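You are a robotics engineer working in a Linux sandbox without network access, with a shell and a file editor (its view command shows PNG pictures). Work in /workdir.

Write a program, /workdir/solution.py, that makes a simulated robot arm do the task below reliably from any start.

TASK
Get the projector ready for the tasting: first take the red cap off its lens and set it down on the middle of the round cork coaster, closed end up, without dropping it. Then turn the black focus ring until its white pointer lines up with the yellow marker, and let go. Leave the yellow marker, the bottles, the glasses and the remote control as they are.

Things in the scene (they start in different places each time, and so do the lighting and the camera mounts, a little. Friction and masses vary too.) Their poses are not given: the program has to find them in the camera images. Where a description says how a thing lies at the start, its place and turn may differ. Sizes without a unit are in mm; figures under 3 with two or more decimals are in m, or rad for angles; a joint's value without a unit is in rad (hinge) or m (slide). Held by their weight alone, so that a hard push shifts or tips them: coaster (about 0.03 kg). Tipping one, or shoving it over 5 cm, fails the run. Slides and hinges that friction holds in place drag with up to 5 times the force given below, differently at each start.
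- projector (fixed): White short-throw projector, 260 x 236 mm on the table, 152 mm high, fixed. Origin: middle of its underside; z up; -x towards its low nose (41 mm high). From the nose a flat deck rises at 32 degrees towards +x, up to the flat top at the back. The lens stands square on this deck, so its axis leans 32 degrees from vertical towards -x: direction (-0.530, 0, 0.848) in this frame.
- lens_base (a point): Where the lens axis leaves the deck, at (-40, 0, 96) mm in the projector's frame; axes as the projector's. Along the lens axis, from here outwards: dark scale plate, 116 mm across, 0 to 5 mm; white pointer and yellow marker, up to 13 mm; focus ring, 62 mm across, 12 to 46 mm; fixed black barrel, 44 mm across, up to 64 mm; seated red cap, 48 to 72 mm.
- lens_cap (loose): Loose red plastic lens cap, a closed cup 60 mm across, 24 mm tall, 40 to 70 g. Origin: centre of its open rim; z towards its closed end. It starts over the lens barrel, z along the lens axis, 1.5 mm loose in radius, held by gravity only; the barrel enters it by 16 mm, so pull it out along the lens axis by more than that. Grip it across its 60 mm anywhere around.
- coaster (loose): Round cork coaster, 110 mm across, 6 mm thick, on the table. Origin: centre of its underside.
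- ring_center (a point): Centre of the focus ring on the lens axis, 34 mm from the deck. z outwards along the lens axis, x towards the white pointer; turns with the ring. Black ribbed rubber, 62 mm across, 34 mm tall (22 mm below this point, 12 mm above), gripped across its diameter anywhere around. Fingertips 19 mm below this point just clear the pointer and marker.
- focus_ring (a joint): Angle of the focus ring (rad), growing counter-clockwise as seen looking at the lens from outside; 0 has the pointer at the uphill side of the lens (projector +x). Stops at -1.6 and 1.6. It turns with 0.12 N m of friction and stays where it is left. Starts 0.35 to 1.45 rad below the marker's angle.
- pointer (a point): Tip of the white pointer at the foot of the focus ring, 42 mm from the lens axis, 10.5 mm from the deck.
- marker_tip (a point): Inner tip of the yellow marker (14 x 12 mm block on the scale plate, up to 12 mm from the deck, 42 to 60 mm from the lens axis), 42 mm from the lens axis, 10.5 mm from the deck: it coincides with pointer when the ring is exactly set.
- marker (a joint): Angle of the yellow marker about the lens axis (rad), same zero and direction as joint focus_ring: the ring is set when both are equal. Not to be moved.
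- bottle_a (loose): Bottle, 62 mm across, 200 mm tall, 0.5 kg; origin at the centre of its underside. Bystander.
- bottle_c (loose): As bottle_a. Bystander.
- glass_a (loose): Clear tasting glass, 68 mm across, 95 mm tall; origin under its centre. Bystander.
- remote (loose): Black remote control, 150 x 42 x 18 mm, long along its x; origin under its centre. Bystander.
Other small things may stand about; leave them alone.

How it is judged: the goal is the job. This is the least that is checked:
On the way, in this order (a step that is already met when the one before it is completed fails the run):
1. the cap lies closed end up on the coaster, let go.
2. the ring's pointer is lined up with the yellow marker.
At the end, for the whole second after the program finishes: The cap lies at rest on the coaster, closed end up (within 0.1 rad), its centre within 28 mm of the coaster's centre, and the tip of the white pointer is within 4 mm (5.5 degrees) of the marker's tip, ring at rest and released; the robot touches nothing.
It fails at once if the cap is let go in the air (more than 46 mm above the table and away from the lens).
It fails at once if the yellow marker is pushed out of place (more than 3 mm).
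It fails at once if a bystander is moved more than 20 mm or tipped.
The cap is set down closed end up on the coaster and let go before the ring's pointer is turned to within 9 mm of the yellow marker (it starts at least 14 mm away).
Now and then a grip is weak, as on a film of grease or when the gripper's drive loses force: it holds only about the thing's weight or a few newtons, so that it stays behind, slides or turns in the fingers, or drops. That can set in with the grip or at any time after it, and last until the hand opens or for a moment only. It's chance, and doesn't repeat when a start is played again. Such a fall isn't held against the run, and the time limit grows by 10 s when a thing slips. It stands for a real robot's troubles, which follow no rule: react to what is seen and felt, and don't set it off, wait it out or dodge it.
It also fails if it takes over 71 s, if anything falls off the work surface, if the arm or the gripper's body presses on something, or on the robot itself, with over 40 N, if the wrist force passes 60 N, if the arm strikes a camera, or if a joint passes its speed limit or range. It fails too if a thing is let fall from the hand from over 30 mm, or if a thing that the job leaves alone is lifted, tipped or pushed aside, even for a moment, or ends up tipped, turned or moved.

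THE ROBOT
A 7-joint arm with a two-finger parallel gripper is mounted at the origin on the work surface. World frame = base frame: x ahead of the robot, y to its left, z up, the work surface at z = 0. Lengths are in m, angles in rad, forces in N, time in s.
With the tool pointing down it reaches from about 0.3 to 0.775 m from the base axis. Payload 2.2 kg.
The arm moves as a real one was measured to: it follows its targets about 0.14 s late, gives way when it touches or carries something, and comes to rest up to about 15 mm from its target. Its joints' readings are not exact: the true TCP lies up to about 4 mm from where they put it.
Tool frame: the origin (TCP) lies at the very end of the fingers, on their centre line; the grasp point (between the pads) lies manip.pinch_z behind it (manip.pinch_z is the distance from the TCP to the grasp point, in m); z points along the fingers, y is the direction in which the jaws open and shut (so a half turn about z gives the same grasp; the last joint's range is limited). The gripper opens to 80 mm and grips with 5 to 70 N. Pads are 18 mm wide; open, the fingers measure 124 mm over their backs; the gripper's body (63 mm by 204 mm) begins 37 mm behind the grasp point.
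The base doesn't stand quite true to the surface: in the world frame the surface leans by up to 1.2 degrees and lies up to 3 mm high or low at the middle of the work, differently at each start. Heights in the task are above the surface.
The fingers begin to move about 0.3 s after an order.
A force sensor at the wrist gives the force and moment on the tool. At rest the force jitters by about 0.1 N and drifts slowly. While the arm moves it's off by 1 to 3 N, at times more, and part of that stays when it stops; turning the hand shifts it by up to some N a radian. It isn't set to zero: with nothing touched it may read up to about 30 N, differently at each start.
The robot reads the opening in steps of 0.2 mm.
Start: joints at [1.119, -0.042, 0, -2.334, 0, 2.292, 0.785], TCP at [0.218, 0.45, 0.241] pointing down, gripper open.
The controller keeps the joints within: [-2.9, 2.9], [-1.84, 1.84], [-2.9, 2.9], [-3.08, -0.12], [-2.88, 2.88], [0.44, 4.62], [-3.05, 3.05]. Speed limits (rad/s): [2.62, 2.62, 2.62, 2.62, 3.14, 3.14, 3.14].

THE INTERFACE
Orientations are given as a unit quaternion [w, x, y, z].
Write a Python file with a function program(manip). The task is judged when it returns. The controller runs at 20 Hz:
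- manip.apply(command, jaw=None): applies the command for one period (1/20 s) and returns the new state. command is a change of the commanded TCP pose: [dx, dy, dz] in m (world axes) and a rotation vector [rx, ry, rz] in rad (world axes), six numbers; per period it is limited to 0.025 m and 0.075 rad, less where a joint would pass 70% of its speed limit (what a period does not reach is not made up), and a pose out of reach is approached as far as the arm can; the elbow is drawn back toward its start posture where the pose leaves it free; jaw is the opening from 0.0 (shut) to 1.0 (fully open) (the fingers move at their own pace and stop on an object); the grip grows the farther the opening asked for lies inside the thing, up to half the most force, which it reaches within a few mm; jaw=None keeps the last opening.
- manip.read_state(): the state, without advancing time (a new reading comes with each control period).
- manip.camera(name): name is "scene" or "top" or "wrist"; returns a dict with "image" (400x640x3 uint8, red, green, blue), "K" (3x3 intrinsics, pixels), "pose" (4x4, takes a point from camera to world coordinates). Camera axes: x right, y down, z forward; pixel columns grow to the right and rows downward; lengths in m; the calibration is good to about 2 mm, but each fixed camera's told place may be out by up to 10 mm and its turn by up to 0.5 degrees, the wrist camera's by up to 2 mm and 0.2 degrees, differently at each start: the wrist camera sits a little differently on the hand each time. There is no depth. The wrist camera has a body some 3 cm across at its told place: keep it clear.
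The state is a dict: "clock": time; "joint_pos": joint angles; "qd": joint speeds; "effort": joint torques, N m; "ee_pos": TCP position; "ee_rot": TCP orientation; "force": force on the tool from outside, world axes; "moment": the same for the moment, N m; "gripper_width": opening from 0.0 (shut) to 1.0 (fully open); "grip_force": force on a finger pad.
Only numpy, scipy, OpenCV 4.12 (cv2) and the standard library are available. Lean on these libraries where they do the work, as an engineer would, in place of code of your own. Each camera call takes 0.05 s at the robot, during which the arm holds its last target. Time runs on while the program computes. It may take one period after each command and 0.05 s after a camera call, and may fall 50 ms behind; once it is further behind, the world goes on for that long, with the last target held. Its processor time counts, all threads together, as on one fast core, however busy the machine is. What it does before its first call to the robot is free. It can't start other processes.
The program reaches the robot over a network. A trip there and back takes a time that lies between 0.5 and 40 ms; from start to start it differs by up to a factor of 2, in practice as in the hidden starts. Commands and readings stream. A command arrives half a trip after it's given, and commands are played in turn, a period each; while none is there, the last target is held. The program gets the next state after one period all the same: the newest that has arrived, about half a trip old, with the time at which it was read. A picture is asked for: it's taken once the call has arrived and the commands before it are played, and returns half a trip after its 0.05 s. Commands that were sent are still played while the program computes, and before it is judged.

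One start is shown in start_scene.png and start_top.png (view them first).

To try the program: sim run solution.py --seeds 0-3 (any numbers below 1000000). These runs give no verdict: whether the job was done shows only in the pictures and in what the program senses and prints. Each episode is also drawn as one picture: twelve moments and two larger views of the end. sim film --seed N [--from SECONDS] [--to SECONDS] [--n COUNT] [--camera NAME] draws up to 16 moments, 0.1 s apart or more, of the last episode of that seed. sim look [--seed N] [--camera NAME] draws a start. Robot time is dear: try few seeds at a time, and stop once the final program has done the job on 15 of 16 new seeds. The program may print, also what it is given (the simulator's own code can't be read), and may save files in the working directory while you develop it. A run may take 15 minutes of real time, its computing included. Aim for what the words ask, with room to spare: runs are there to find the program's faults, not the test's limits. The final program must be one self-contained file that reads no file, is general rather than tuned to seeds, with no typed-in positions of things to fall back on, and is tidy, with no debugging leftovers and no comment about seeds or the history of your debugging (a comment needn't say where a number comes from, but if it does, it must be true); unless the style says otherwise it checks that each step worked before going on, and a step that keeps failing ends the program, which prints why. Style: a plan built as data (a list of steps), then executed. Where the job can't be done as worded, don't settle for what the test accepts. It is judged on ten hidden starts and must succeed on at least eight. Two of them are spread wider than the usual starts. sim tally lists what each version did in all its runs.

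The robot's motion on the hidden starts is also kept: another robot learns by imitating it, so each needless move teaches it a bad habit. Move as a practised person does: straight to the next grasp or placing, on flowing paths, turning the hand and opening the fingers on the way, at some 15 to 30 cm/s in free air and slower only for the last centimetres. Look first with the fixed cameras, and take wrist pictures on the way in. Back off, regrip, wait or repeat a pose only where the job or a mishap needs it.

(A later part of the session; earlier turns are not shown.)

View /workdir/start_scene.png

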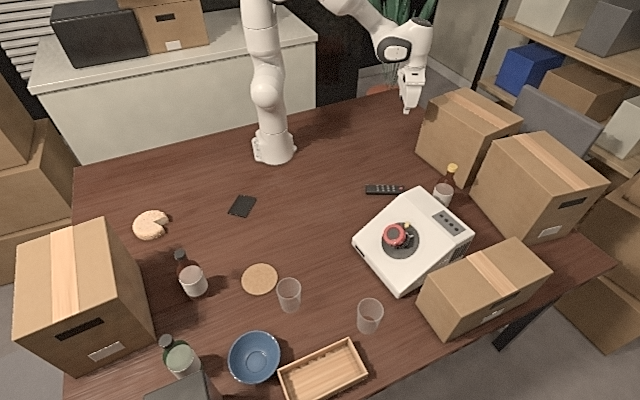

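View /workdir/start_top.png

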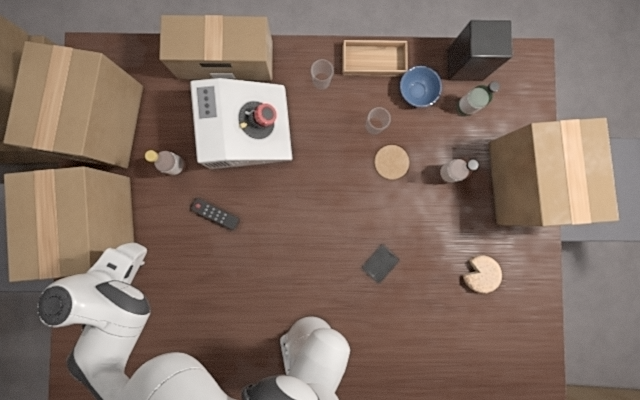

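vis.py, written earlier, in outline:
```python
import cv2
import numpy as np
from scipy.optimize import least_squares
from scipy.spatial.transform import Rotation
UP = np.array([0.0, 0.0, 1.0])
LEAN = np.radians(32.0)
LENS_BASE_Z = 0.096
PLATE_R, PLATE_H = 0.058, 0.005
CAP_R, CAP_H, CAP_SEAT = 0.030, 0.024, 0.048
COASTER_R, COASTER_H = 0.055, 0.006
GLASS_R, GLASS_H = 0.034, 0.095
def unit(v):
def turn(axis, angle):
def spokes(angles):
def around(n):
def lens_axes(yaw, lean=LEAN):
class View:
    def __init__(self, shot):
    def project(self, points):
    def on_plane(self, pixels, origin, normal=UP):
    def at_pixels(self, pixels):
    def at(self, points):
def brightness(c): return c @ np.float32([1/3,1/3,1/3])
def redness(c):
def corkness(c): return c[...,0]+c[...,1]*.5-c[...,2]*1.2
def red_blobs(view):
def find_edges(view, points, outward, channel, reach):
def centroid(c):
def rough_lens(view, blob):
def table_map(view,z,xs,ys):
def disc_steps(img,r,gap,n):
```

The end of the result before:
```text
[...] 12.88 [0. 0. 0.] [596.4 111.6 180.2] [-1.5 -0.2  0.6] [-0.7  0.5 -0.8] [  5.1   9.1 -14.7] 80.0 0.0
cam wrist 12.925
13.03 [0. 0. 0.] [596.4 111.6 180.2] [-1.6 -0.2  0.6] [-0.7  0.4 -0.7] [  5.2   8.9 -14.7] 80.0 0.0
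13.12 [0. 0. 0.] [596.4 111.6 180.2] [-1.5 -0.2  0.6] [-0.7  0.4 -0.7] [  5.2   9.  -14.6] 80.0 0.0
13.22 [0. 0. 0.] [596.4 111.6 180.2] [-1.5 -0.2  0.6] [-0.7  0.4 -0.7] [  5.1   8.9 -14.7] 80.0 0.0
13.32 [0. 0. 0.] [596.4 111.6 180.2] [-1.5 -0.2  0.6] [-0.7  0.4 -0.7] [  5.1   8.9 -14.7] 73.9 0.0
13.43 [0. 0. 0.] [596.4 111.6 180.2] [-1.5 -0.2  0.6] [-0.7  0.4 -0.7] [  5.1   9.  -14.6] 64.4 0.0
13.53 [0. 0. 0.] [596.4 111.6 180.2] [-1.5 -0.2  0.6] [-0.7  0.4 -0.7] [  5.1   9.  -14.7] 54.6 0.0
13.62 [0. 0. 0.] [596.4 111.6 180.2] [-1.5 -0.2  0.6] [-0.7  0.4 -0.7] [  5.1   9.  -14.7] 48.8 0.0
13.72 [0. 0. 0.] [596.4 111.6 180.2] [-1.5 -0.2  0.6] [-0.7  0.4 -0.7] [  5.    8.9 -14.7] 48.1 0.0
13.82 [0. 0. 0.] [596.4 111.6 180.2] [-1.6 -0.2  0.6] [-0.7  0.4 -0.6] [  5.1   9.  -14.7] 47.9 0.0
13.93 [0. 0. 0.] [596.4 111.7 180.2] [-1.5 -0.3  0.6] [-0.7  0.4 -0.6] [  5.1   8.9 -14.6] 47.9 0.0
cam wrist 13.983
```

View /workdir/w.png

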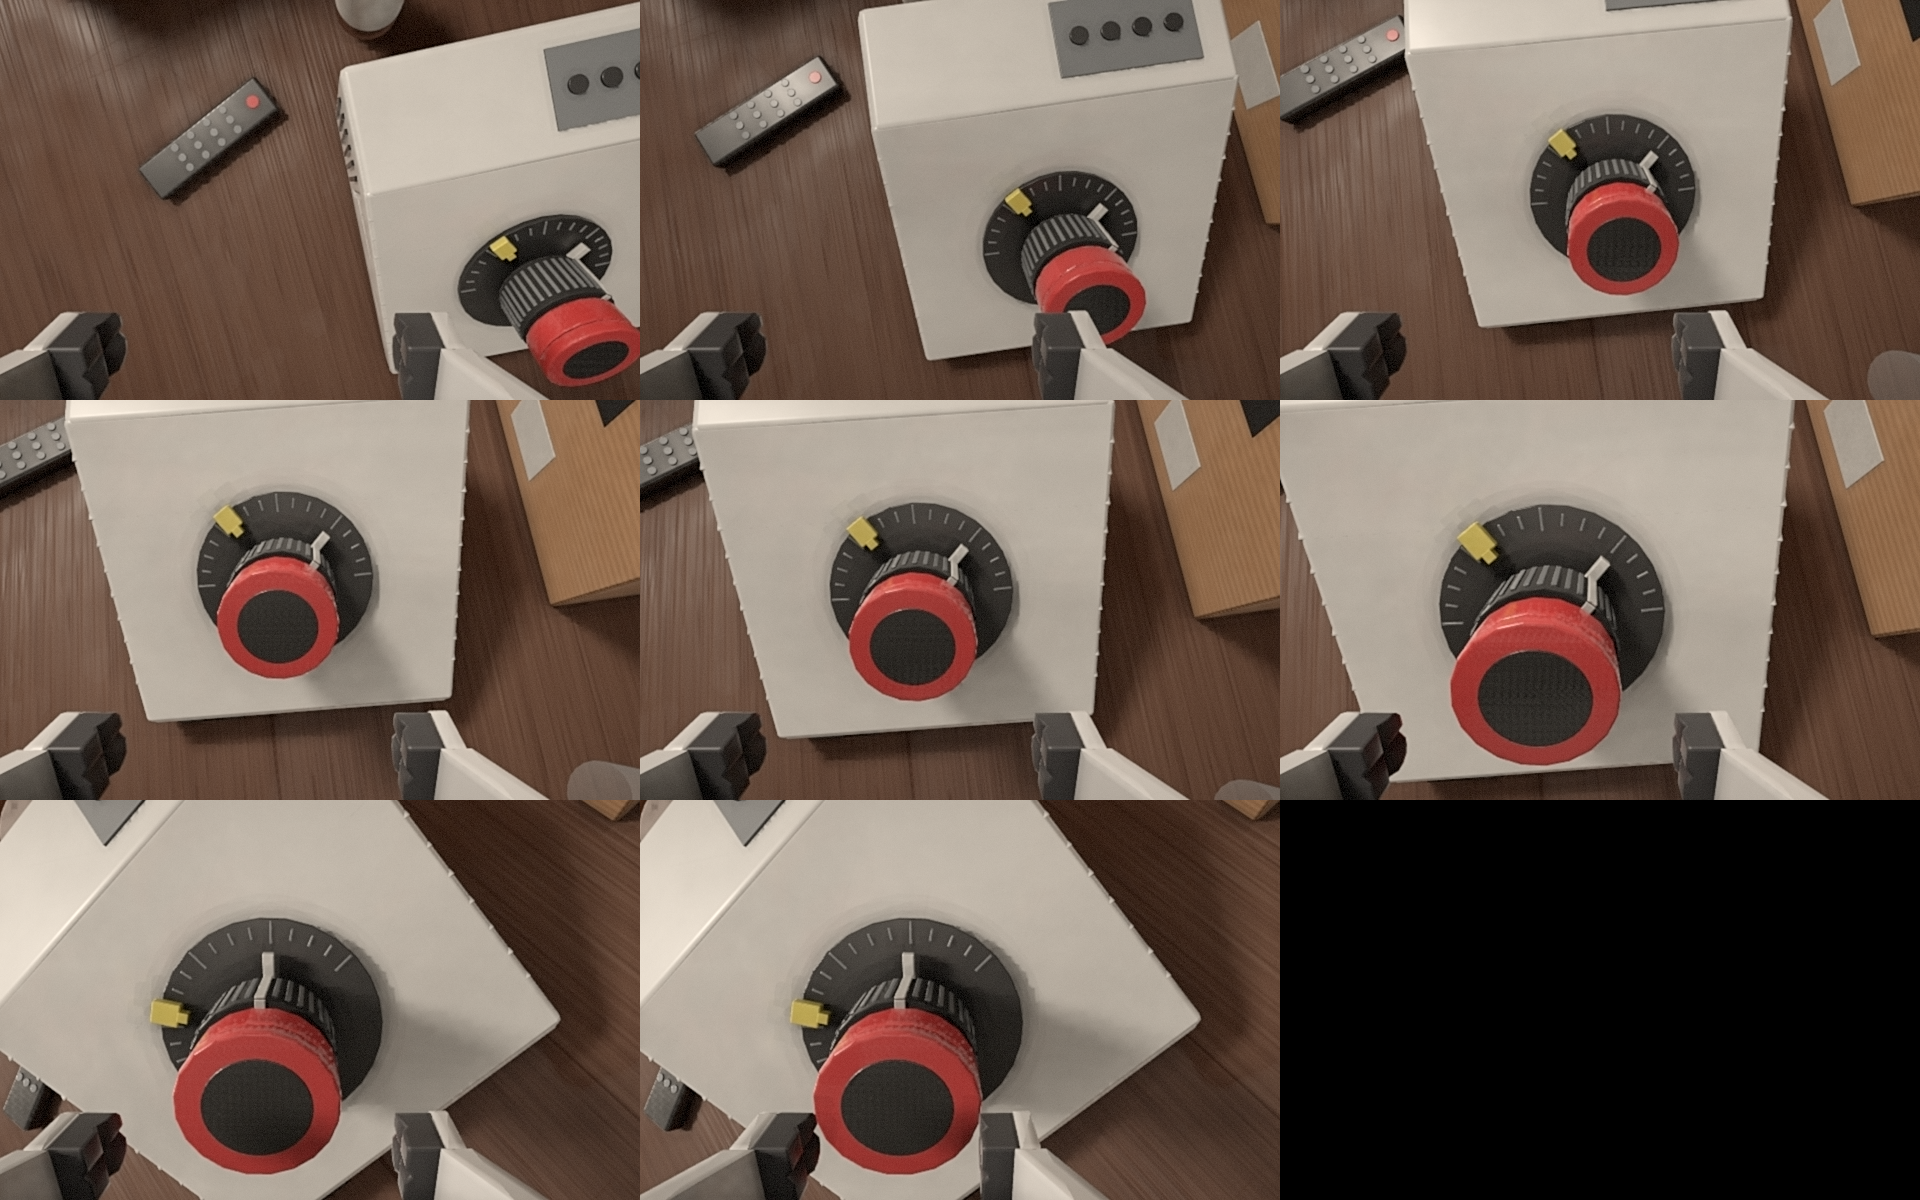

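```bash
cd /workdir; cat > v3.py <<'E'
from vis import *
import pickle,time,sys
np.set_printoptions(precision=2,suppress=True,linewidth=200)
def fit(view,x,reach=(16,5,2)):
    x=np.r_[x[:5],.02]
    s=around(48)
    def pts(x):
        R=lens_axes(x[3],x[4]);o=s@R.T
        return np.vstack([x[:3]+PLATE_H*R[:,2]+PLATE_R*o, x[:3]+.072*R[:,2]+x[5]*o]),np.vstack([o,o])
    for r in reach:
        P,o=pts(x)
        e1,n1,c1=find_edges(view,P[:48],o[:48],lambda c:-c[...,2],r)
        e2,n2,c2=find_edges(view,P[48:],o[48:],lambda c:-c[...,0],r)
        e=np.vstack([e1,e2]);n=np.vstack([n1,n2])
        i=view.at_pixels((e-3*n)[None])[0];u=view.at_pixels((e+3*n)[None])[0]
        ok=np.r_[(brightness(i)<.6*brightness(u))[:48]&(redness(i)<.2)[:48]&(redness(u)<.1)[:48],(redness(u)>.22)[48:]&(redness(i)<.2)[48:]]
        f=lambda x:((view.project(pts(x)[0])-e)*n).sum(1)[ok]
        res=least_squares(f,x,loss='soft_l1',f_scale=.4,x_scale=[.001]*3+[.01,.01,.001],max_nfev=12);x=res.x
    return x,ok[:48].sum(),ok[48:].sum(),np.median(abs(res.fun)),e[ok]
L=[]
for sd in (0,1):
  ev=[e for e in pickle.load(open(f'data/s{sd}.pkl','rb')) if e[0]=='c']
  v=View(ev[0][2]);x0,_=rough_lens(v,red_blobs(v)[0]);print(x0*1e3)
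  for e in ev[2:]:
    v=View(e[2]);t=time.process_time()
    x,a,b,r,E=fit(v,x0);print(x[:3]*1e3,np.degrees(x[3:5]),x[5]*1e3,a,b,r.round(2),time.process_time()-t)
    R=lens_axes(*x[3:5]);an=np.arange(1.8,-1.8,-.01);rr=np.arange(.066,.025,-.0004)
    L.append(v.at(x[:3]+.012*R[:,2]+rr[:,None,None]*(spokes(an)@R.T))[...,::-1].astype('u1'))
cv2.imwrite('t.png',cv2.resize(np.vstack([np.hstack(L[i:i+2]) for i in range(0,14,2)]),None,fx=2,fy=2))
E
python3 v3.py
```

View /workdir/t.png

```text
[ 601.76  163.91   96.   1440.    558.51]
[592.61 161.59 102.45] [87.31 34.7 ] 19.902864462805024 35 33 0.4 0.028399491999999915
[593.9  161.33 100.56] [86.47 34.95] 20.17280877172709 33 48 0.26 0.021425490000000158
[594.02 161.24 100.43] [85.79 34.8 ] 20.214013257701453 32 48 0.19 0.025812524000000003
[594.02 160.92 100.68] [85.79 34.77] 20.203334733644716 33 48 0.23 0.02320112799999996
[594.04 160.38 100.91] [85.53 35.26] 20.074904155630154 32 42 0.28 0.024122226000000024
[592.88 160.3  100.46] [84.42 34.94] 20.111138747866597 30 45 0.33 0.024052336000000007
[592.89 160.29 100.57] [84.25 34.96] 20.011627557236256 30 36 0.29 0.023721192000000002
[ 501.41  190.27   96.   2000.    558.51]
[512.34 177.45  96.92] [114.03  33.32] 19.447919650837175 24 18 0.44 0.02234349999999985
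[512.59 177.8   95.45] [114.55  34.34] 19.798814257373454 31 48 0.26 0.022728335000000044
[512.78 177.62  94.65] [114.38  34.17] 19.912613175303896 30 48 0.19 0.027137736000000023
[512.82 177.26  94.94] [114.2   34.24] 19.818856949274114 31 48 0.15 0.024204121000000134
[512.73 176.99  94.66] [114.44  33.55] 18.980187224330002 29 25 0.43 0.022479241000000094
[511.99 177.48  95.06] [113.77  33.73] 19.514270946026283 26 30 0.46 0.024755537999999966
[511.91 177.42  95.23] [113.95  33.72] 19.490852670280592 25 30 0.36 0.022298954999999898
```

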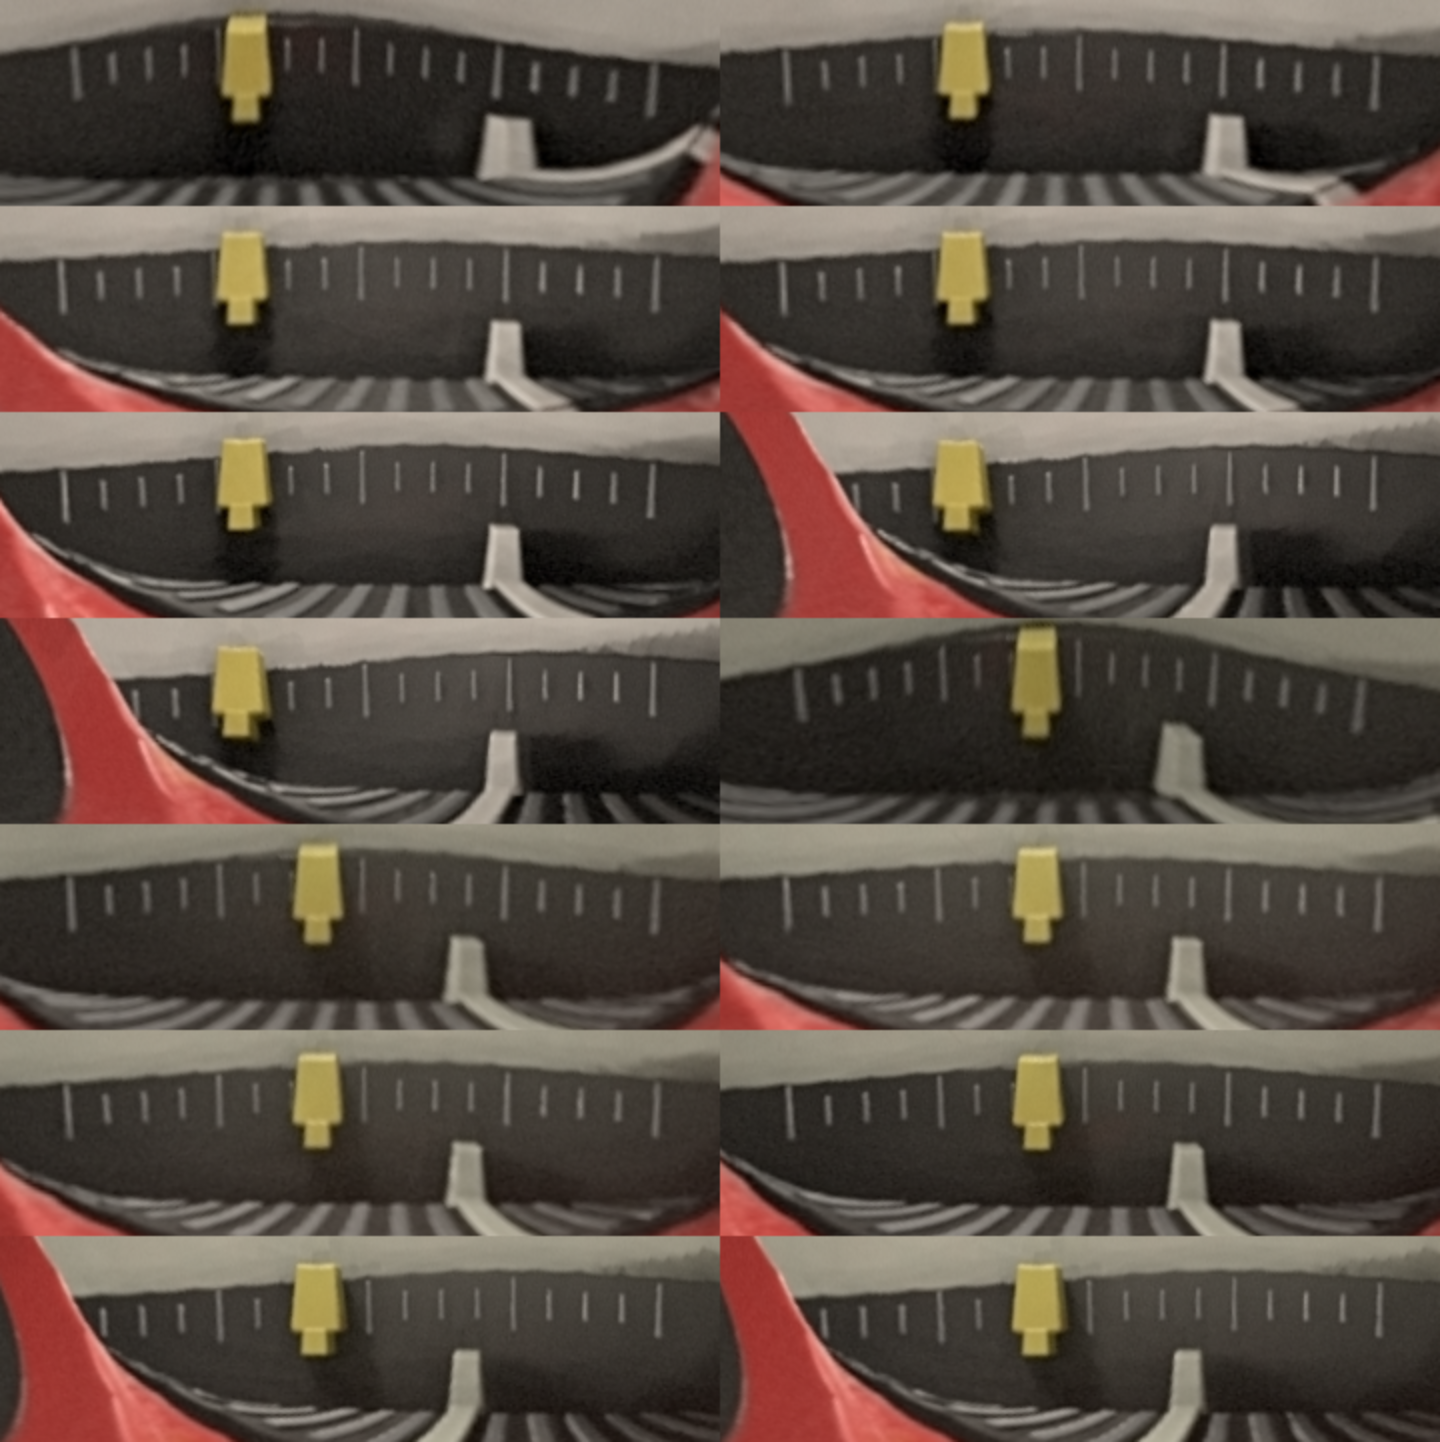

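```bash
cd /workdir; cat > solution.py <<'E'
"""Take the cap off the projector's lens, put it on the coaster, then set the focus ring.

The fixed cameras give a first estimate of the scene, and wrist pictures taken on the way in
refine it. The job is the list PLAN at the end of the file; program() executes it.
"""
from collections import namedtuple

import cv2
import numpy as np
from scipy.integrate import cumulative_trapezoid
from scipy.interpolate import BPoly
from scipy.optimize import least_squares
from scipy.spatial.transform import Rotation

cv2.setNumThreads(1)

# Sizes of the things (m, rad). A "level" is a distance from the deck along the lens axis.
LEAN = np.radians(32.0)
LENS_BASE_X, LENS_BASE_Z = -0.040, 0.096
PROJECTOR_HALF, PROJECTOR_H = (0.130, 0.118), 0.152
PLATE_R, PLATE_LEVEL = 0.058, 0.005
DIAL_LEVEL = 0.012                  # top of the pointer and the marker
RING_R = 0.031
CAP_R, CAP_H, CAP_LEVEL, CAP_PLAY = 0.030, 0.024, 0.048, 0.0015
CAP_DISC_R = 0.020                  # dark disc on the cap's closed end
COASTER_R, COASTER_H = 0.055, 0.006
GLASS_R, GLASS_H, BOTTLE_H = 0.034, 0.095, 0.200

# The hand. Boxes are (centre, half size) in the tool frame.
JAW_SPAN = 0.080
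HAND_BOXES = np.array([
    [[0.0, 0.0, -0.023], [0.011, 0.062, 0.023]],        # open fingers
    [[0.0, 0.0, -0.085], [0.032, 0.102, 0.040]],        # body
    [[0.074, 0.020, -0.091], [0.020, 0.020, 0.020]],    # camera
    [[0.0, 0.0, -0.200], [0.065, 0.065, 0.080]],        # wrist
])
CAP_TIP_HEIGHT = 0.006              # fingertips above the cap's lower edge
RING_TIP_LEVEL = 0.028              # fingertips on the ring
SQUEEZE = 0.010                     # opening asked for, inside the thing's width

# Motion.
PERIOD = 0.05
SPEED, ACCELERATION, TURN_RATE = 0.28, 0.7, 1.2
RING_TOLERANCE = 0.025

UP = np.array([0.0, 0.0, 1.0])
FLIP = Rotation.from_rotvec([np.pi, 0.0, 0.0])


class StepFailed(Exception):
    """A step did not do what it should."""


# ---------------------------------------------------------------------------- geometry

def unit(v):
    return v / np.maximum(np.linalg.norm(v, axis=-1, keepdims=True), 1e-12)


def wrap(angle):
    return (angle + np.pi) % (2 * np.pi) - np.pi


def ease(u):
    u = np.clip(u, 0.0, 1.0)
    return u * u * (3 - 2 * u)


def spokes(angles):
    """Unit vectors in the xy plane."""
    return np.stack([np.cos(angles), np.sin(angles), np.zeros_like(angles)], -1)


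def around(count):
    return spokes(np.arange(count) * 2 * np.pi / count)


class Pose(namedtuple("Pose", "p rot")):
    """Position and orientation. Differences are six numbers, like the robot's commands."""

    @property
    def axes(self):
        return self.rot.as_matrix().T

    def place(self, points):
        return self.p + np.asarray(points) @ self.axes

    def moved(self, change):
        return Pose(self.p + change[:3], Rotation.from_rotvec(change[3:]) * self.rot)

    def minus(self, other):
        return np.r_[self.p - other.p, (self.rot * other.rot.inv()).as_rotvec()]

    def grasp(self, height, angle=0.0):
        """Tool pose that points down this frame's z, with the tool's x at `angle` about it."""
        return Pose(self.place(UP * height), self.rot * Rotation.from_rotvec(UP * angle) * FLIP)

    @property
    def yaw(self):
        return np.arctan2(self.axes[0, 1], self.axes[0, 0])


def leaning(p, yaw, lean):
    """Frame whose x points uphill, towards `yaw`, and whose z leans away from it."""
    return Pose(np.asarray(p, float), Rotation.from_euler("ZY", [yaw, -lean]))


def hand_clearance(pose, points):
    """Least distance between the hand at `pose` and the obstacle points."""
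    local = (points - pose.p) @ pose.axes.T
    outside = np.abs(local[:, None] - HAND_BOXES[:, 0]) - HAND_BOXES[:, 1]
    return (np.linalg.norm(np.maximum(outside, 0), axis=-1) + np.minimum(outside.max(-1), 0)).min()


# ---------------------------------------------------------------------------- vision

class View:
    """One calibrated picture."""

    def __init__(self, shot):
        self.rgb = shot["image"].astype(np.float32)
        self.eye = shot["pose"][:3, 3]
        self.to_pixels = shot["pose"][:3, :3] @ shot["K"].T

    def project(self, points):
        q = (points - self.eye) @ self.to_pixels
        return q[..., :2] / np.maximum(q[..., 2:], 1e-6)

    def ray(self, pixel):
        return unit(np.r_[pixel, 1.0] @ np.linalg.inv(self.to_pixels))

    def at_height(self, pixel, z):
        ray = self.ray(pixel)
        return self.eye + ray * (z - self.eye[2]) / ray[2]

    def pixels(self, pixels):
        return cv2.remap(self.rgb, pixels.astype(np.float32), None, cv2.INTER_LINEAR,
                         borderMode=cv2.BORDER_REPLICATE)

    def colours(self, points):
        return self.pixels(self.project(points))


def brightness(c):
    return c @ np.float32([1 / 3, 1 / 3, 1 / 3])


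def whiteness(c):
    return c[..., 2]


def redness(c):
    return (c[..., 0] - c[..., 1] - np.abs(c[..., 1] - c[..., 2])) / (c[..., 0] + 20)


def yellowness(c):
    return (c[..., 1] - c[..., 2] - np.abs(c[..., 0] - c[..., 1])) / (c[..., 1] + 20)


def corkness(c):
    return c @ np.float32([1.0, 0.5, -1.2])


def is_red(c):
    return redness(c) > 0.22


def red_outline(view):
    """Convex outline of the largest red patch, or None."""
    mask = is_red(cv2.blur(view.rgb, (2, 2), anchor=(0, 0))).astype(np.uint8)
    contours, _ = cv2.findContours(mask, cv2.RETR_EXTERNAL, cv2.CHAIN_APPROX_SIMPLE)
    outline = max(map(cv2.convexHull, contours), key=cv2.contourArea, default=None)
    return outline if outline is not None and cv2.contourArea(outline) > 50 else None


def centroid(outline):
    m = cv2.moments(outline)
    return np.array([m["m10"], m["m01"]]) / m["m00"] + 0.5


def find_discs(view, frame, half, cell, radius, channel, ranks):
    """Search a patch of the frame's xy plane for discs that stand out in `channel`.

    A disc's score is the mean of the given ranks among 24 steps across its rim. Returns the
    centres and scores of the local maxima, best first.
    """
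    pad = int(radius / cell) + 3
    nx, ny = (np.asarray(half) / cell).astype(int)
    grid = np.mgrid[-nx - pad:nx + pad + 1, -ny - pad:ny + pad + 1, 0:1][..., 0]
    points = frame.place(np.moveaxis(grid, 0, -1) * cell)
    plane = cv2.GaussianBlur(channel(view.colours(points)), (0, 0), 0.6)

    def shifted(offset):
        i, j = np.rint(offset[:2]).astype(int) + pad
        return plane[i:i + 2 * nx + 1, j:j + 2 * ny + 1]

    steps = [shifted((radius / cell - 1.4) * s) - shifted((radius / cell + 1.4) * s) for s in around(24)]
    score = np.sort(np.stack(steps, -1), -1)[..., ranks].mean(-1)
    i, j = np.nonzero(score == cv2.dilate(score, np.ones((pad, pad), np.uint8)))
    order = np.argsort(-score[i, j])
    return points[i[order] + pad, j[order] + pad], score[i, j][order]


Edges = namedtuple("Edges", "pixels normals inside outside")


def find_edges(view, points, outward, channel, reach):
    """Steepest outward fall of `channel` within `reach` pixels of each expected rim point."""
    pixels = view.project(points)
    normals = unit(view.project(points + 1e-3 * outward) - pixels)
    offsets = np.arange(-reach - 1.5, reach + 1.6, 0.5)
    profile = channel(view.pixels(pixels[:, None] + offsets[:, None] * normals[:, None]))
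    profile = cv2.GaussianBlur(profile, (5, 1), 1.0)
    fall = profile[:, :-4] - profile[:, 4:]
    pixels = pixels + offsets[2 + fall.argmax(1), None] * normals
    inside, outside = view.pixels(np.stack([pixels - 3 * normals, pixels + 3 * normals]))
    return Edges(pixels, normals, inside, outside)


Rim = namedtuple("Rim", "centre radius depth channel accept")

PLATE_RIM = Rim(UP * PLATE_LEVEL, PLATE_R, PLATE_LEVEL, lambda c: -whiteness(c),
                lambda i, o: (brightness(i) < 0.7 * brightness(o)) & ~is_red(i) & (redness(o) < 0.1))
SEATED_DISC_RIM = Rim(np.array([-CAP_PLAY, 0.0, CAP_LEVEL + CAP_H]), CAP_DISC_R, 0.0,
                      lambda c: -redness(c), lambda i, o: is_red(o) & ~is_red(i))
COASTER_RIM = Rim(np.zeros(3), COASTER_R, COASTER_H, corkness,
                  lambda i, o: (corkness(i) > corkness(o) + 12) & ~is_red(i) & ~is_red(o))


def fit_rims(view, rims, start, prior, spread, reaches=(8, 3)):
    """Fit a frame (x, y, z, yaw, lean) so that its circular rims match the picture's edges.

    Returns the frame and the least share of a rim that was matched.
    """
    outward = around(48)
    x, spread = np.array(start, float), np.array(spread)
    for reach in reaches:
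        frame = leaning(x[:3], *x[3:])
        model, pixels, normals, owner = [], [], [], []
        for index, rim in enumerate(rims):
            local = rim.centre + rim.radius * outward
            wall_shows = ((view.eye - frame.place(local)) * (outward @ frame.axes)).sum(1) > 0
            local = local - np.outer(wall_shows, UP * rim.depth)
            edges = find_edges(view, frame.place(local), outward @ frame.axes, rim.channel, reach)
            good = rim.accept(edges.inside, edges.outside)
            model.extend(local[good])
            pixels.extend(edges.pixels[good])
            normals.extend(edges.normals[good])
            owner.extend([index] * good.sum())
        if len(owner) < 8:
            return frame, 0.0
        model, pixels, normals = np.array(model), np.array(pixels), np.array(normals)

        def misfit(v):
            miss = view.project(leaning(v[:3], *v[3:]).place(model)) - pixels
            return np.r_[(miss * normals).sum(1), (v - prior) / spread]

        fit = least_squares(misfit, x, loss="soft_l1", f_scale=0.7, x_scale=spread, max_nfev=8)
        x = fit.x
    matched = np.bincount(owner, np.abs(fit.fun[:-5]) < 1.5, len(rims))
    return leaning(x[:3], *x[3:]), matched.min() / len(outward)


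def locate_lens(view):
    """Lens frame from a fixed camera: the red cap, and the yaw that puts the plate under it."""
    outline = red_outline(view)
    if outline is None:
        return None
    level = CAP_LEVEL + CAP_H / 2
    cap = view.at_height(centroid(outline), LENS_BASE_Z + level * np.cos(LEAN))
    yaws = np.arange(-np.pi, np.pi, 0.04)
    axes = Rotation.from_euler("ZY", np.c_[yaws, np.full_like(yaws, -LEAN)]).as_matrix().swapaxes(1, 2)
    centres, outward = cap - (level - PLATE_LEVEL) * axes[:, 2:], around(32) @ axes
    contrast = brightness(view.colours(centres + (PLATE_R + 0.005) * outward)
                          - view.colours(centres + (PLATE_R - 0.005) * outward)).mean(1)
    best = contrast.argmax()
    return leaning(cap - level * axes[best, 2], yaws[best], LEAN) if contrast[best] > 40 else None


def refine_lens(view, lens, capped):
    """Lens frame from a wrist picture, or None if the lens does not show well."""
    plate = Pose(lens.place(UP * PLATE_LEVEL), lens.rot)
    centres, _ = find_discs(view, plate, (0.036, 0.036), 0.003, PLATE_R, PLATE_RIM.channel, slice(8, 22))
    start = np.r_[lens.p + centres[0] - plate.p, lens.yaw, LEAN]
    if capped:
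        rims, spread = [PLATE_RIM, SEATED_DISC_RIM], [0.02, 0.02, 0.01, 0.1, 0.003]
    else:
        start[4] = np.arccos(lens.axes[2, 2])
        rims, spread = [PLATE_RIM], [0.02, 0.02, 0.005, 0.002, 0.002]
    fitted, share = fit_rims(view, rims, start, start, spread, (14, 6, 3))
    return fitted if share > 0.3 else None


def read_dial(view, lens):
    """Angles of the pointer and the marker about the lens axis, or None."""
    angles = np.arange(-1.9, 1.9, 0.005)

    def strip(radii, channel):
        points = lens.place(UP * DIAL_LEVEL + radii[:, None, None] * spokes(angles))
        return channel(view.colours(points))

    def bump(profile, width):
        """Middle and height of the best stretch that stands above both its sides."""
        smooth = cv2.blur(profile[None], (int(width * 0.6) | 1, 1))[0]
        height = smooth - np.maximum(np.roll(smooth, width), np.roll(smooth, -width))
        peak = 2 * width + height[2 * width:-2 * width].argmax()
        near = slice(peak - width, peak + width + 1)
        weight = np.clip((profile[near] - smooth[peak]) / max(height[peak], 1e-6) + 0.7, 0, 0.4)
        return angles[near] @ weight / max(weight.sum(), 1e-6), height[peak]

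    white = np.sort(strip(np.linspace(0.036, 0.0405, 6), lambda c: np.log(whiteness(c) + 20)), 0)[1]
    yellow = strip(np.linspace(0.049, 0.056, 6), yellowness).mean(0)
    (pointer, whiter), (marker, yellower) = bump(white, 32), bump(yellow, 52)
    return (pointer, marker) if whiter > 0.3 and yellower > 0.1 else None


def table_frame(z):
    """Middle of the part of the table that the arm can reach, at height z."""
    return leaning([0.48, 0.0, z], 0.0, 0.0)


def locate_coaster(view):
    centres, scores = find_discs(view, table_frame(COASTER_H), (0.32, 0.62), 0.004,
                                 COASTER_R, corkness, slice(1, 2))
    return centres[0] if scores[0] > 15 else None


def refine_coaster(view, coaster):
    """Centre of the coaster's top from a wrist picture, or None."""
    centres, _ = find_discs(view, leaning(coaster, 0.0, 0.0), (0.036, 0.036), 0.003,
                            COASTER_R, corkness, slice(12, 22))
    start = np.r_[centres[0], 0.0, 0.0]
    fitted, share = fit_rims(view, [COASTER_RIM], start, start, [0.02, 0.02, 0.003, 0.001, 0.001], (10, 3))
    return fitted.p if share > 0.3 else None


def locate_obstacles(view, lens, coaster):
    """Points on the projector, the glasses and the bottles."""
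    body = leaning(lens.p - UP * LENS_BASE_Z, lens.yaw, 0.0)
    x, y = np.meshgrid(*(np.linspace(-h, h, 11) for h in PROJECTOR_HALF))
    z = np.minimum(LENS_BASE_Z + (x - LENS_BASE_X) * np.tan(LEAN), PROJECTOR_H)
    points = [body.place(np.stack([x - LENS_BASE_X, y, z], -1).reshape(-1, 3))]
    centres, scores = find_discs(view, table_frame(GLASS_H), (0.36, 0.62), 0.004, GLASS_R - 0.001,
                                 lambda c: np.log(whiteness(c) + 10), slice(4, 15))
    for centre, score in zip(centres[scores > 0.07], scores):
        local = body.axes @ (centre - body.p) + [LENS_BASE_X, 0.0, 0.0]
        on_projector = np.all(np.abs(local[:2]) < PROJECTOR_HALF)
        if not on_projector and np.linalg.norm((centre - coaster)[:2]) > COASTER_R + GLASS_R:
            top = BOTTLE_H if score > 0.3 else GLASS_H
            for height in np.arange(top, 0.02, -0.035):
                points.append(np.r_[centre[:2], height] + GLASS_R * around(8))
    return np.vstack(points)


# ---------------------------------------------------------------------------- motion

class Arm:
    """Follows reference poses, correcting the sag and friction of the arm from its readings."""

    LAG = 0.11                      # time constant of the expected lag, after a period's delay
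    GAIN_P, GAIN_I = 0.5, 0.2

    def __init__(self, manip):
        self.manip = manip
        self.state = manip.read_state()
        self.target = self.pose
        self.last_move, self.behind, self.push = np.zeros(6), np.zeros(6), np.zeros(6)

    @property
    def pose(self):
        return Pose(np.array(self.state["ee_pos"]), Rotation.from_quat(np.roll(self.state["ee_rot"], -1)))

    @property
    def opening(self):
        return self.state["gripper_width"] * JAW_SPAN

    @property
    def force(self):
        return np.array(self.state["force"])

    def look(self, camera="wrist"):
        return View(self.manip.camera(camera))

    def track(self, pose, opening=None, free=np.eye(6)):
        """One period towards `pose`. Errors are corrected only in the directions `free`."""
        move = pose.minus(self.target)
        error = free @ (self.target.minus(self.pose) - self.behind - self.last_move)
        error /= 1 + (np.linalg.norm(move[:3]) / (0.15 * PERIOD)) ** 2
        error = np.clip(error, -np.repeat([0.01, 0.05], 3), np.repeat([0.01, 0.05], 3))
        push = self.push + free @ (self.GAIN_P * error - self.push)
        command = move + self.GAIN_I * error + push - self.push
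        clock = self.state["clock"]
        self.state = self.manip.apply(command, None if opening is None else opening / JAW_SPAN)
        self.behind = (self.behind + self.last_move) * np.exp((clock - self.state["clock"]) / self.LAG)
        self.target, self.last_move, self.push = pose, move, push

    def hold(self, opening=None):
        """One period without moving the command, for when the hand touches something."""
        self.track(self.target, opening, np.zeros((6, 6)))

    def stop_here(self):
        """Take back the motion that the arm has not yet carried out."""
        self.track(self.pose, free=np.zeros((6, 6)))

    def flow(self, goal, leave, arrive, looks=(), watch=None, opening=None, end_speed=0.0):
        """Move to goal() in one sweep: out along `leave`, in against `arrive`.

        `looks` holds (distance, function): a wrist picture is taken that far along the path
        (negative: before its end) and handed to the function, which may change goal().
        `watch` is called in every period.
        """
        start, planned = self.target, goal()
        path = Path(start, planned, leave, arrive, end_speed)
        looks = sorted(((d % path.length, see) for d, see in looks), key=lambda look: look[0])
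        shift, shift_rate, rest_force, time = np.zeros(6), np.zeros(6), self.force, 0.0
        while time < path.duration:
            time += PERIOD
            shift_rate += 0.12 * (goal().minus(planned) - shift) - 0.6 * shift_rate
            shift += shift_rate
            self.track(path.pose(time).moved(shift), opening)
            if np.linalg.norm(self.force - rest_force) > 25:
                self.stop_here()
                raise StepFailed("the hand ran into something")
            if watch:
                watch()
            if looks and path.distance(time) >= looks[0][0]:
                looks.pop(0)[1](self.look())

    def close_on(self, goal, width):
        """Close the fingers while the arm settles at `goal`, and check the grip."""
        for _ in range(20):
            if np.linalg.norm(goal.p - self.pose.p) < 0.005:
                break
            self.track(goal)
        for _ in range(30):
            before = self.opening
            if before > width + 0.004:
                self.track(goal, width - SQUEEZE)
            else:
                self.hold(width - SQUEEZE)
                if abs(self.opening - before) < 0.0003:
                    break
        self.target = self.pose
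        if abs(self.opening - width) > 0.004:
            raise StepFailed(f"the fingers closed to {self.opening * 1e3:.0f} mm, not {width * 1e3:.0f} mm")

    def let_go(self):
        for _ in range(30):
            if self.opening > JAW_SPAN - 0.010:
                self.target = self.pose
                return
            self.hold(JAW_SPAN)
        raise StepFailed("the fingers did not open")


class Path:
    """A straight exit, a curve and a straight entry, timed within the speed limits."""

    def __init__(self, start, goal, leave, arrive, end_speed):
        a, b = start.p + leave, goal.p + arrive
        handle = 0.36 * np.linalg.norm(b - a)
        curve = BPoly(np.array([a, a + handle * unit(leave), b + handle * unit(arrive), b])[:, None], [0, 1])
        coarse = np.vstack([start.p, curve(np.linspace(0, 1, 200)), goal.p])
        along = np.r_[0, np.cumsum(np.linalg.norm(np.diff(coarse, axis=0), axis=1))]
        self.length = max(along[-1], 1e-4)
        self.s = s = np.linspace(0, self.length, 150)
        self.points = np.stack([np.interp(s, along, c) for c in coarse.T], -1)
        self.start, self.turn = start, goal.minus(start)[3:]
        self.turned = ease((s - along[1]) / max(along[-2] - along[1], 1e-4))

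        bend = np.linalg.norm(np.gradient(np.gradient(self.points, s, axis=0), s, axis=0), axis=1)
        twist = np.gradient(self.turned, s) * np.linalg.norm(self.turn)
        limit = np.minimum.reduce([np.sqrt(1.5 * ACCELERATION / (bend + 1e-6)), TURN_RATE / (twist + 1e-6),
                                   np.minimum(SPEED, 0.04 + 2.5 * (self.length - s)), 0.06 + 3.0 * s])
        limit[0], limit[-1] = 0.01, max(end_speed, 0.01)
        speed = np.sqrt((limit ** 2 + 2 * ACCELERATION * np.abs(s[:, None] - s)).min(1))
        self.times = cumulative_trapezoid(1 / speed, s, initial=0)
        self.duration = self.times[-1]

    def distance(self, time):
        return np.interp(time, self.times, self.s)

    def pose(self, time):
        p = np.array([np.interp(time, self.times, c) for c in self.points.T])
        turned = np.interp(time, self.times, self.turned)
        return Pose(p, Rotation.from_rotvec(self.turn * turned) * self.start.rot)


# ---------------------------------------------------------------------------- the job

class Job:
    """What is known of the scene, and the steps that act on it."""

    def __init__(self, manip):
        self.arm = Arm(manip)
        self.lens = self.coaster = self.obstacles = self.dial = None
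        self.lens_seen = False

    def back_out(self, distance):
        return -distance * self.arm.target.axes[2]

    def see_lens(self, view, capped):
        lens = refine_lens(view, self.lens, capped)
        print('lens',lens and (lens.p.round(4),round(lens.yaw,3),round(np.degrees(np.arccos(lens.axes[2,2])),1),read_dial(view, lens)))#DBG
        if lens is not None:
            self.lens, self.lens_seen = lens, True
            self.dial = read_dial(view, lens) or self.dial

    def survey(self):
        top = self.arm.look("top")
        self.lens, self.coaster = locate_lens(top), locate_coaster(top)
        if self.lens is None or self.coaster is None:
            raise StepFailed("the capped lens and the coaster were not both found")
        self.obstacles = locate_obstacles(top, self.lens, self.coaster)
        print('survey',self.lens.p,self.lens.yaw,self.coaster)#DBG

    def grip_cap(self):
        def goal():
            return self.lens.grasp(CAP_LEVEL + CAP_TIP_HEIGHT)

        def see(view):
            self.see_lens(view, True)

        rise = unit(unit(goal().p - self.arm.target.p) + UP * 0.6) * 0.002
        self.arm.flow(goal, rise, 0.035 * self.lens.axes[2], [(-0.13, see), (-0.07, see)], opening=JAW_SPAN)
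        self.arm.close_on(goal(), 2 * CAP_R)

    def roomy_yaw(self, point, preferred):
        """The hand's yaw nearest `preferred` that leaves room for coming down on `point`."""
        near = self.obstacles[np.linalg.norm((self.obstacles - point)[:, :2], axis=1) < 0.17]
        if len(near) == 0:
            return preferred
        yaws = np.arctan2(point[1], point[0]) + np.linspace(-1.3, 2.6, 27)
        room = np.array([hand_clearance(leaning(point, yaw, 0.0).grasp(0.0), near) for yaw in yaws])
        print('room',room.round(3))#DBG
        return yaws[np.argmax(np.minimum(room, 0.04) - 0.005 * np.abs(wrap(yaws - preferred)))]

    def check_cap_held(self):
        if self.arm.opening < 2 * CAP_R - 0.006:
            raise StepFailed("the cap slipped out of the fingers")

    def carry_cap(self):
        yaw = self.roomy_yaw(self.coaster + UP * CAP_TIP_HEIGHT, self.arm.pose.yaw)

        def goal():
            return leaning(self.coaster, yaw, 0.0).grasp(CAP_TIP_HEIGHT + 0.010)

        def see(view):
            found = refine_coaster(view, self.coaster)
            print('coaster',found)#DBG
            self.coaster = self.coaster if found is None else found

        self.arm.flow(goal, self.back_out(0.028), UP * 0.07, [(-0.12, see), (-0.07, see)],
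                      self.check_cap_held, end_speed=0.03)

    def set_cap_down(self):
        arm, forces = self.arm, [self.arm.force[2]]
        while arm.pose.p[2] > self.coaster[2] - 0.004:
            arm.track(arm.target.moved(np.r_[-UP * 0.025 * PERIOD, 0, 0, 0]))
            self.check_cap_held()
            if arm.force[2] - np.median(forces) > 2.5:
                print('touch',arm.pose.p-self.coaster)#DBG
                arm.stop_here()
                arm.let_go()
                return
            forces.append(arm.force[2])
        raise StepFailed("the cap did not touch the coaster")

    def ring_grasp(self):
        """Grip from which the hand swings evenly about the uphill side of the lens."""
        pointer, marker = self.dial
        return self.lens.grasp(RING_TIP_LEVEL, np.clip((pointer - marker) / 2, pointer - 0.5, pointer + 0.5))

    def grip_ring(self):
        def see(view):
            self.see_lens(view, False)

        self.arm.flow(self.ring_grasp, self.back_out(0.07), 0.05 * self.lens.axes[2], [(0.07,lambda v:0),(-0.11, see), (-0.05, see)])
        self.arm.close_on(self.ring_grasp(), 2 * RING_R)

    def dial_error(self):
        self.dial = read_dial(self.arm.look(), self.lens)
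        print('dial',self.dial)#DBG
        if self.dial is None:
            raise StepFailed("the pointer and the marker were not both seen")
        return self.dial[1] - self.dial[0]

    def turn_ring(self):
        arm, axis = self.arm, np.r_[0, 0, 0, self.lens.axes[2]]
        for _ in range(4):
            error = self.dial_error()
            if abs(error) < RING_TOLERANCE:
                return
            start, count = arm.target, int(1.5 * abs(error) / TURN_RATE / PERIOD) + 4
            for k in range(1, count + 6):
                arm.track(start.moved(axis * error * ease(k / count)), free=np.outer(axis, axis))
        raise StepFailed("the ring did not follow the hand")

    def release_ring(self):
        self.arm.let_go()
        away = self.arm.target.moved(np.r_[self.back_out(0.075), 0, 0, 0])
        self.arm.flow(lambda: away, self.back_out(0.03), self.back_out(-0.03))
        self.dial_error()


Step = namedtuple("Step", "name action")

PLAN = [
    Step("survey the table", Job.survey),
    Step("grip the cap", Job.grip_cap),
    Step("carry the cap", Job.carry_cap),
    Step("set the cap down", Job.set_cap_down),
    Step("grip the ring", Job.grip_ring),
    Step("turn the ring", Job.turn_ring),
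    Step("let go of the ring", Job.release_ring),
]


def program(manip):
    job = Job(manip)
    for step in PLAN:
        step.action(job)
        print(step.name,job.arm.state['clock'])#DBG
E
cat > v4.py <<'E'
from solution import *
import pickle,time,glob
np.set_printoptions(precision=4,suppress=True,linewidth=200)
for f in sorted(glob.glob('data/st*')):
  d=pickle.load(open(f,'rb'));t=time.process_time();v=View(d['top'])
  l=locate_lens(v);c=locate_coaster(v);o=locate_obstacles(v,l,c);print(l.p,l.yaw,c,len(o),time.process_time()-t)
for sd in (0,1):
  ev=[e for e in pickle.load(open(f'data/s{sd}.pkl','rb')) if e[0]=='c']
  l0=locate_lens(View(ev[0][2]))
  for e in ev[1:]:
    t=time.process_time();v=View(e[2]);l=refine_lens(v,l0,True)
    if l is None: print(None);continue
    print(l.p,l.yaw,np.degrees(np.arccos(l.axes[2,2])),np.array(read_dial(v,l)),time.process_time()-t)
E
python3 v4.py
```

```text
[0.504  0.1197 0.096 ] 1.6584073464102111 [ 0.4   -0.224  0.006] 841 0.07519191899999988
[0.5016 0.19   0.096 ] 1.9784073464102114 [ 0.468 -0.192  0.006] 553 0.04647709100000008
[0.6057 0.1581 0.096 ] 1.2584073464102108 [ 0.408 -0.232  0.006] 721 0.045936034999999986
[0.601  0.1642 0.096 ] 1.458407346410211 [ 0.42  -0.188  0.006] 769 0.04336150900000013
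[0.5895 0.1181 0.096 ] 0.9384073464102105 [ 0.472 -0.26   0.006] 817 0.04997582100000009
[0.6314 0.0472 0.096 ] 1.2584073464102108 [ 0.472 -0.204  0.006] 577 0.05113599400000002
[0.5435 0.0579 0.096 ] 1.578407346410211 [ 0.448 -0.288  0.006] 553 0.05508972400000012
[0.4576 0.2184 0.096 ] 1.0584073464102106 [ 0.42  -0.168  0.006] 793 0.05483847799999997
[0.537 0.188 0.096] 1.458407346410211 [ 0.348 -0.288  0.006] 793 0.05313120799999993
[0.4852 0.0373 0.096 ] 1.3384073464102109 [ 0.312 -0.296  0.006] 697 0.05325273000000008
[ 0.5399 -0.004   0.096 ] 0.6984073464102103 [ 0.376 -0.228  0.006] 505 0.05258708099999998
[0.4257 0.1933 0.096 ] 1.1784073464102107 [ 0.392 -0.2    0.006] 625 0.053337422999999884
[0.5953 0.1583 0.0949] 1.5087992755440836 32.04837021305216 [-0.6946  0.5895] 0.023267378000000116
[0.5939 0.1608 0.098 ] 1.5055829093472186 34.56882969713357 [-0.7039  0.5828] 0.018258273000000047
[0.5941 0.1626 0.0962] 1.513706886887015 34.88085068981712 [-0.7418  0.582 ] 0.019596297000000096
[0.594  0.1626 0.0972] 1.485836165183175 34.177899037308016 [-0.7201  0.6104] 0.017261437999999796
[0.5941 0.1622 0.0973] 1.4846340627314818 34.1684387041168 [-0.7158  0.6103] 0.01854825300000007
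[0.5938 0.1607 0.0993] 1.4912488091899707 33.91654122566394 [-0.7223  0.5918] 0.01871642199999979
[0.5923 0.1609 0.099 ] 1.4705679713692108 33.43688203116931 [-0.7104  0.609 ] 0.017369807999999765
[0.5923 0.1609 0.0991] 1.4721200021417051 33.350663607340614 [-0.7108  0.6069] 0.017261594999999907
None
[0.5126 0.177  0.0932] 2.045351091812921 33.32737122432134 [-0.5546  0.1749] 0.01994249299999984
[0.5122 0.1784 0.0908] 2.005476035306078 34.67839189747717 [-0.5374  0.2078] 0.01935894299999985
[0.5122 0.1785 0.0915] 1.9922926051156853 33.852305937068024 [-0.5315  0.2197] 0.017194611999999942
[0.5122 0.1782 0.0917] 1.9906297059079967 33.886975726078795 [-0.5295  0.2196] 0.017405738000000337
[0.5125 0.177  0.0932] 1.9941744673084814 33.79756711310543 [-0.5307  0.2094] 0.018577120999999863
[0.5113 0.1771 0.0941] 1.980184442172624 32.96243584946534 [-0.5275  0.2151] 0.016409475000000118
[0.5113 0.1773 0.094 ] 1.984213651663413 33.22930735637897 [-0.5307  0.2129] 0.017419395000000115
```

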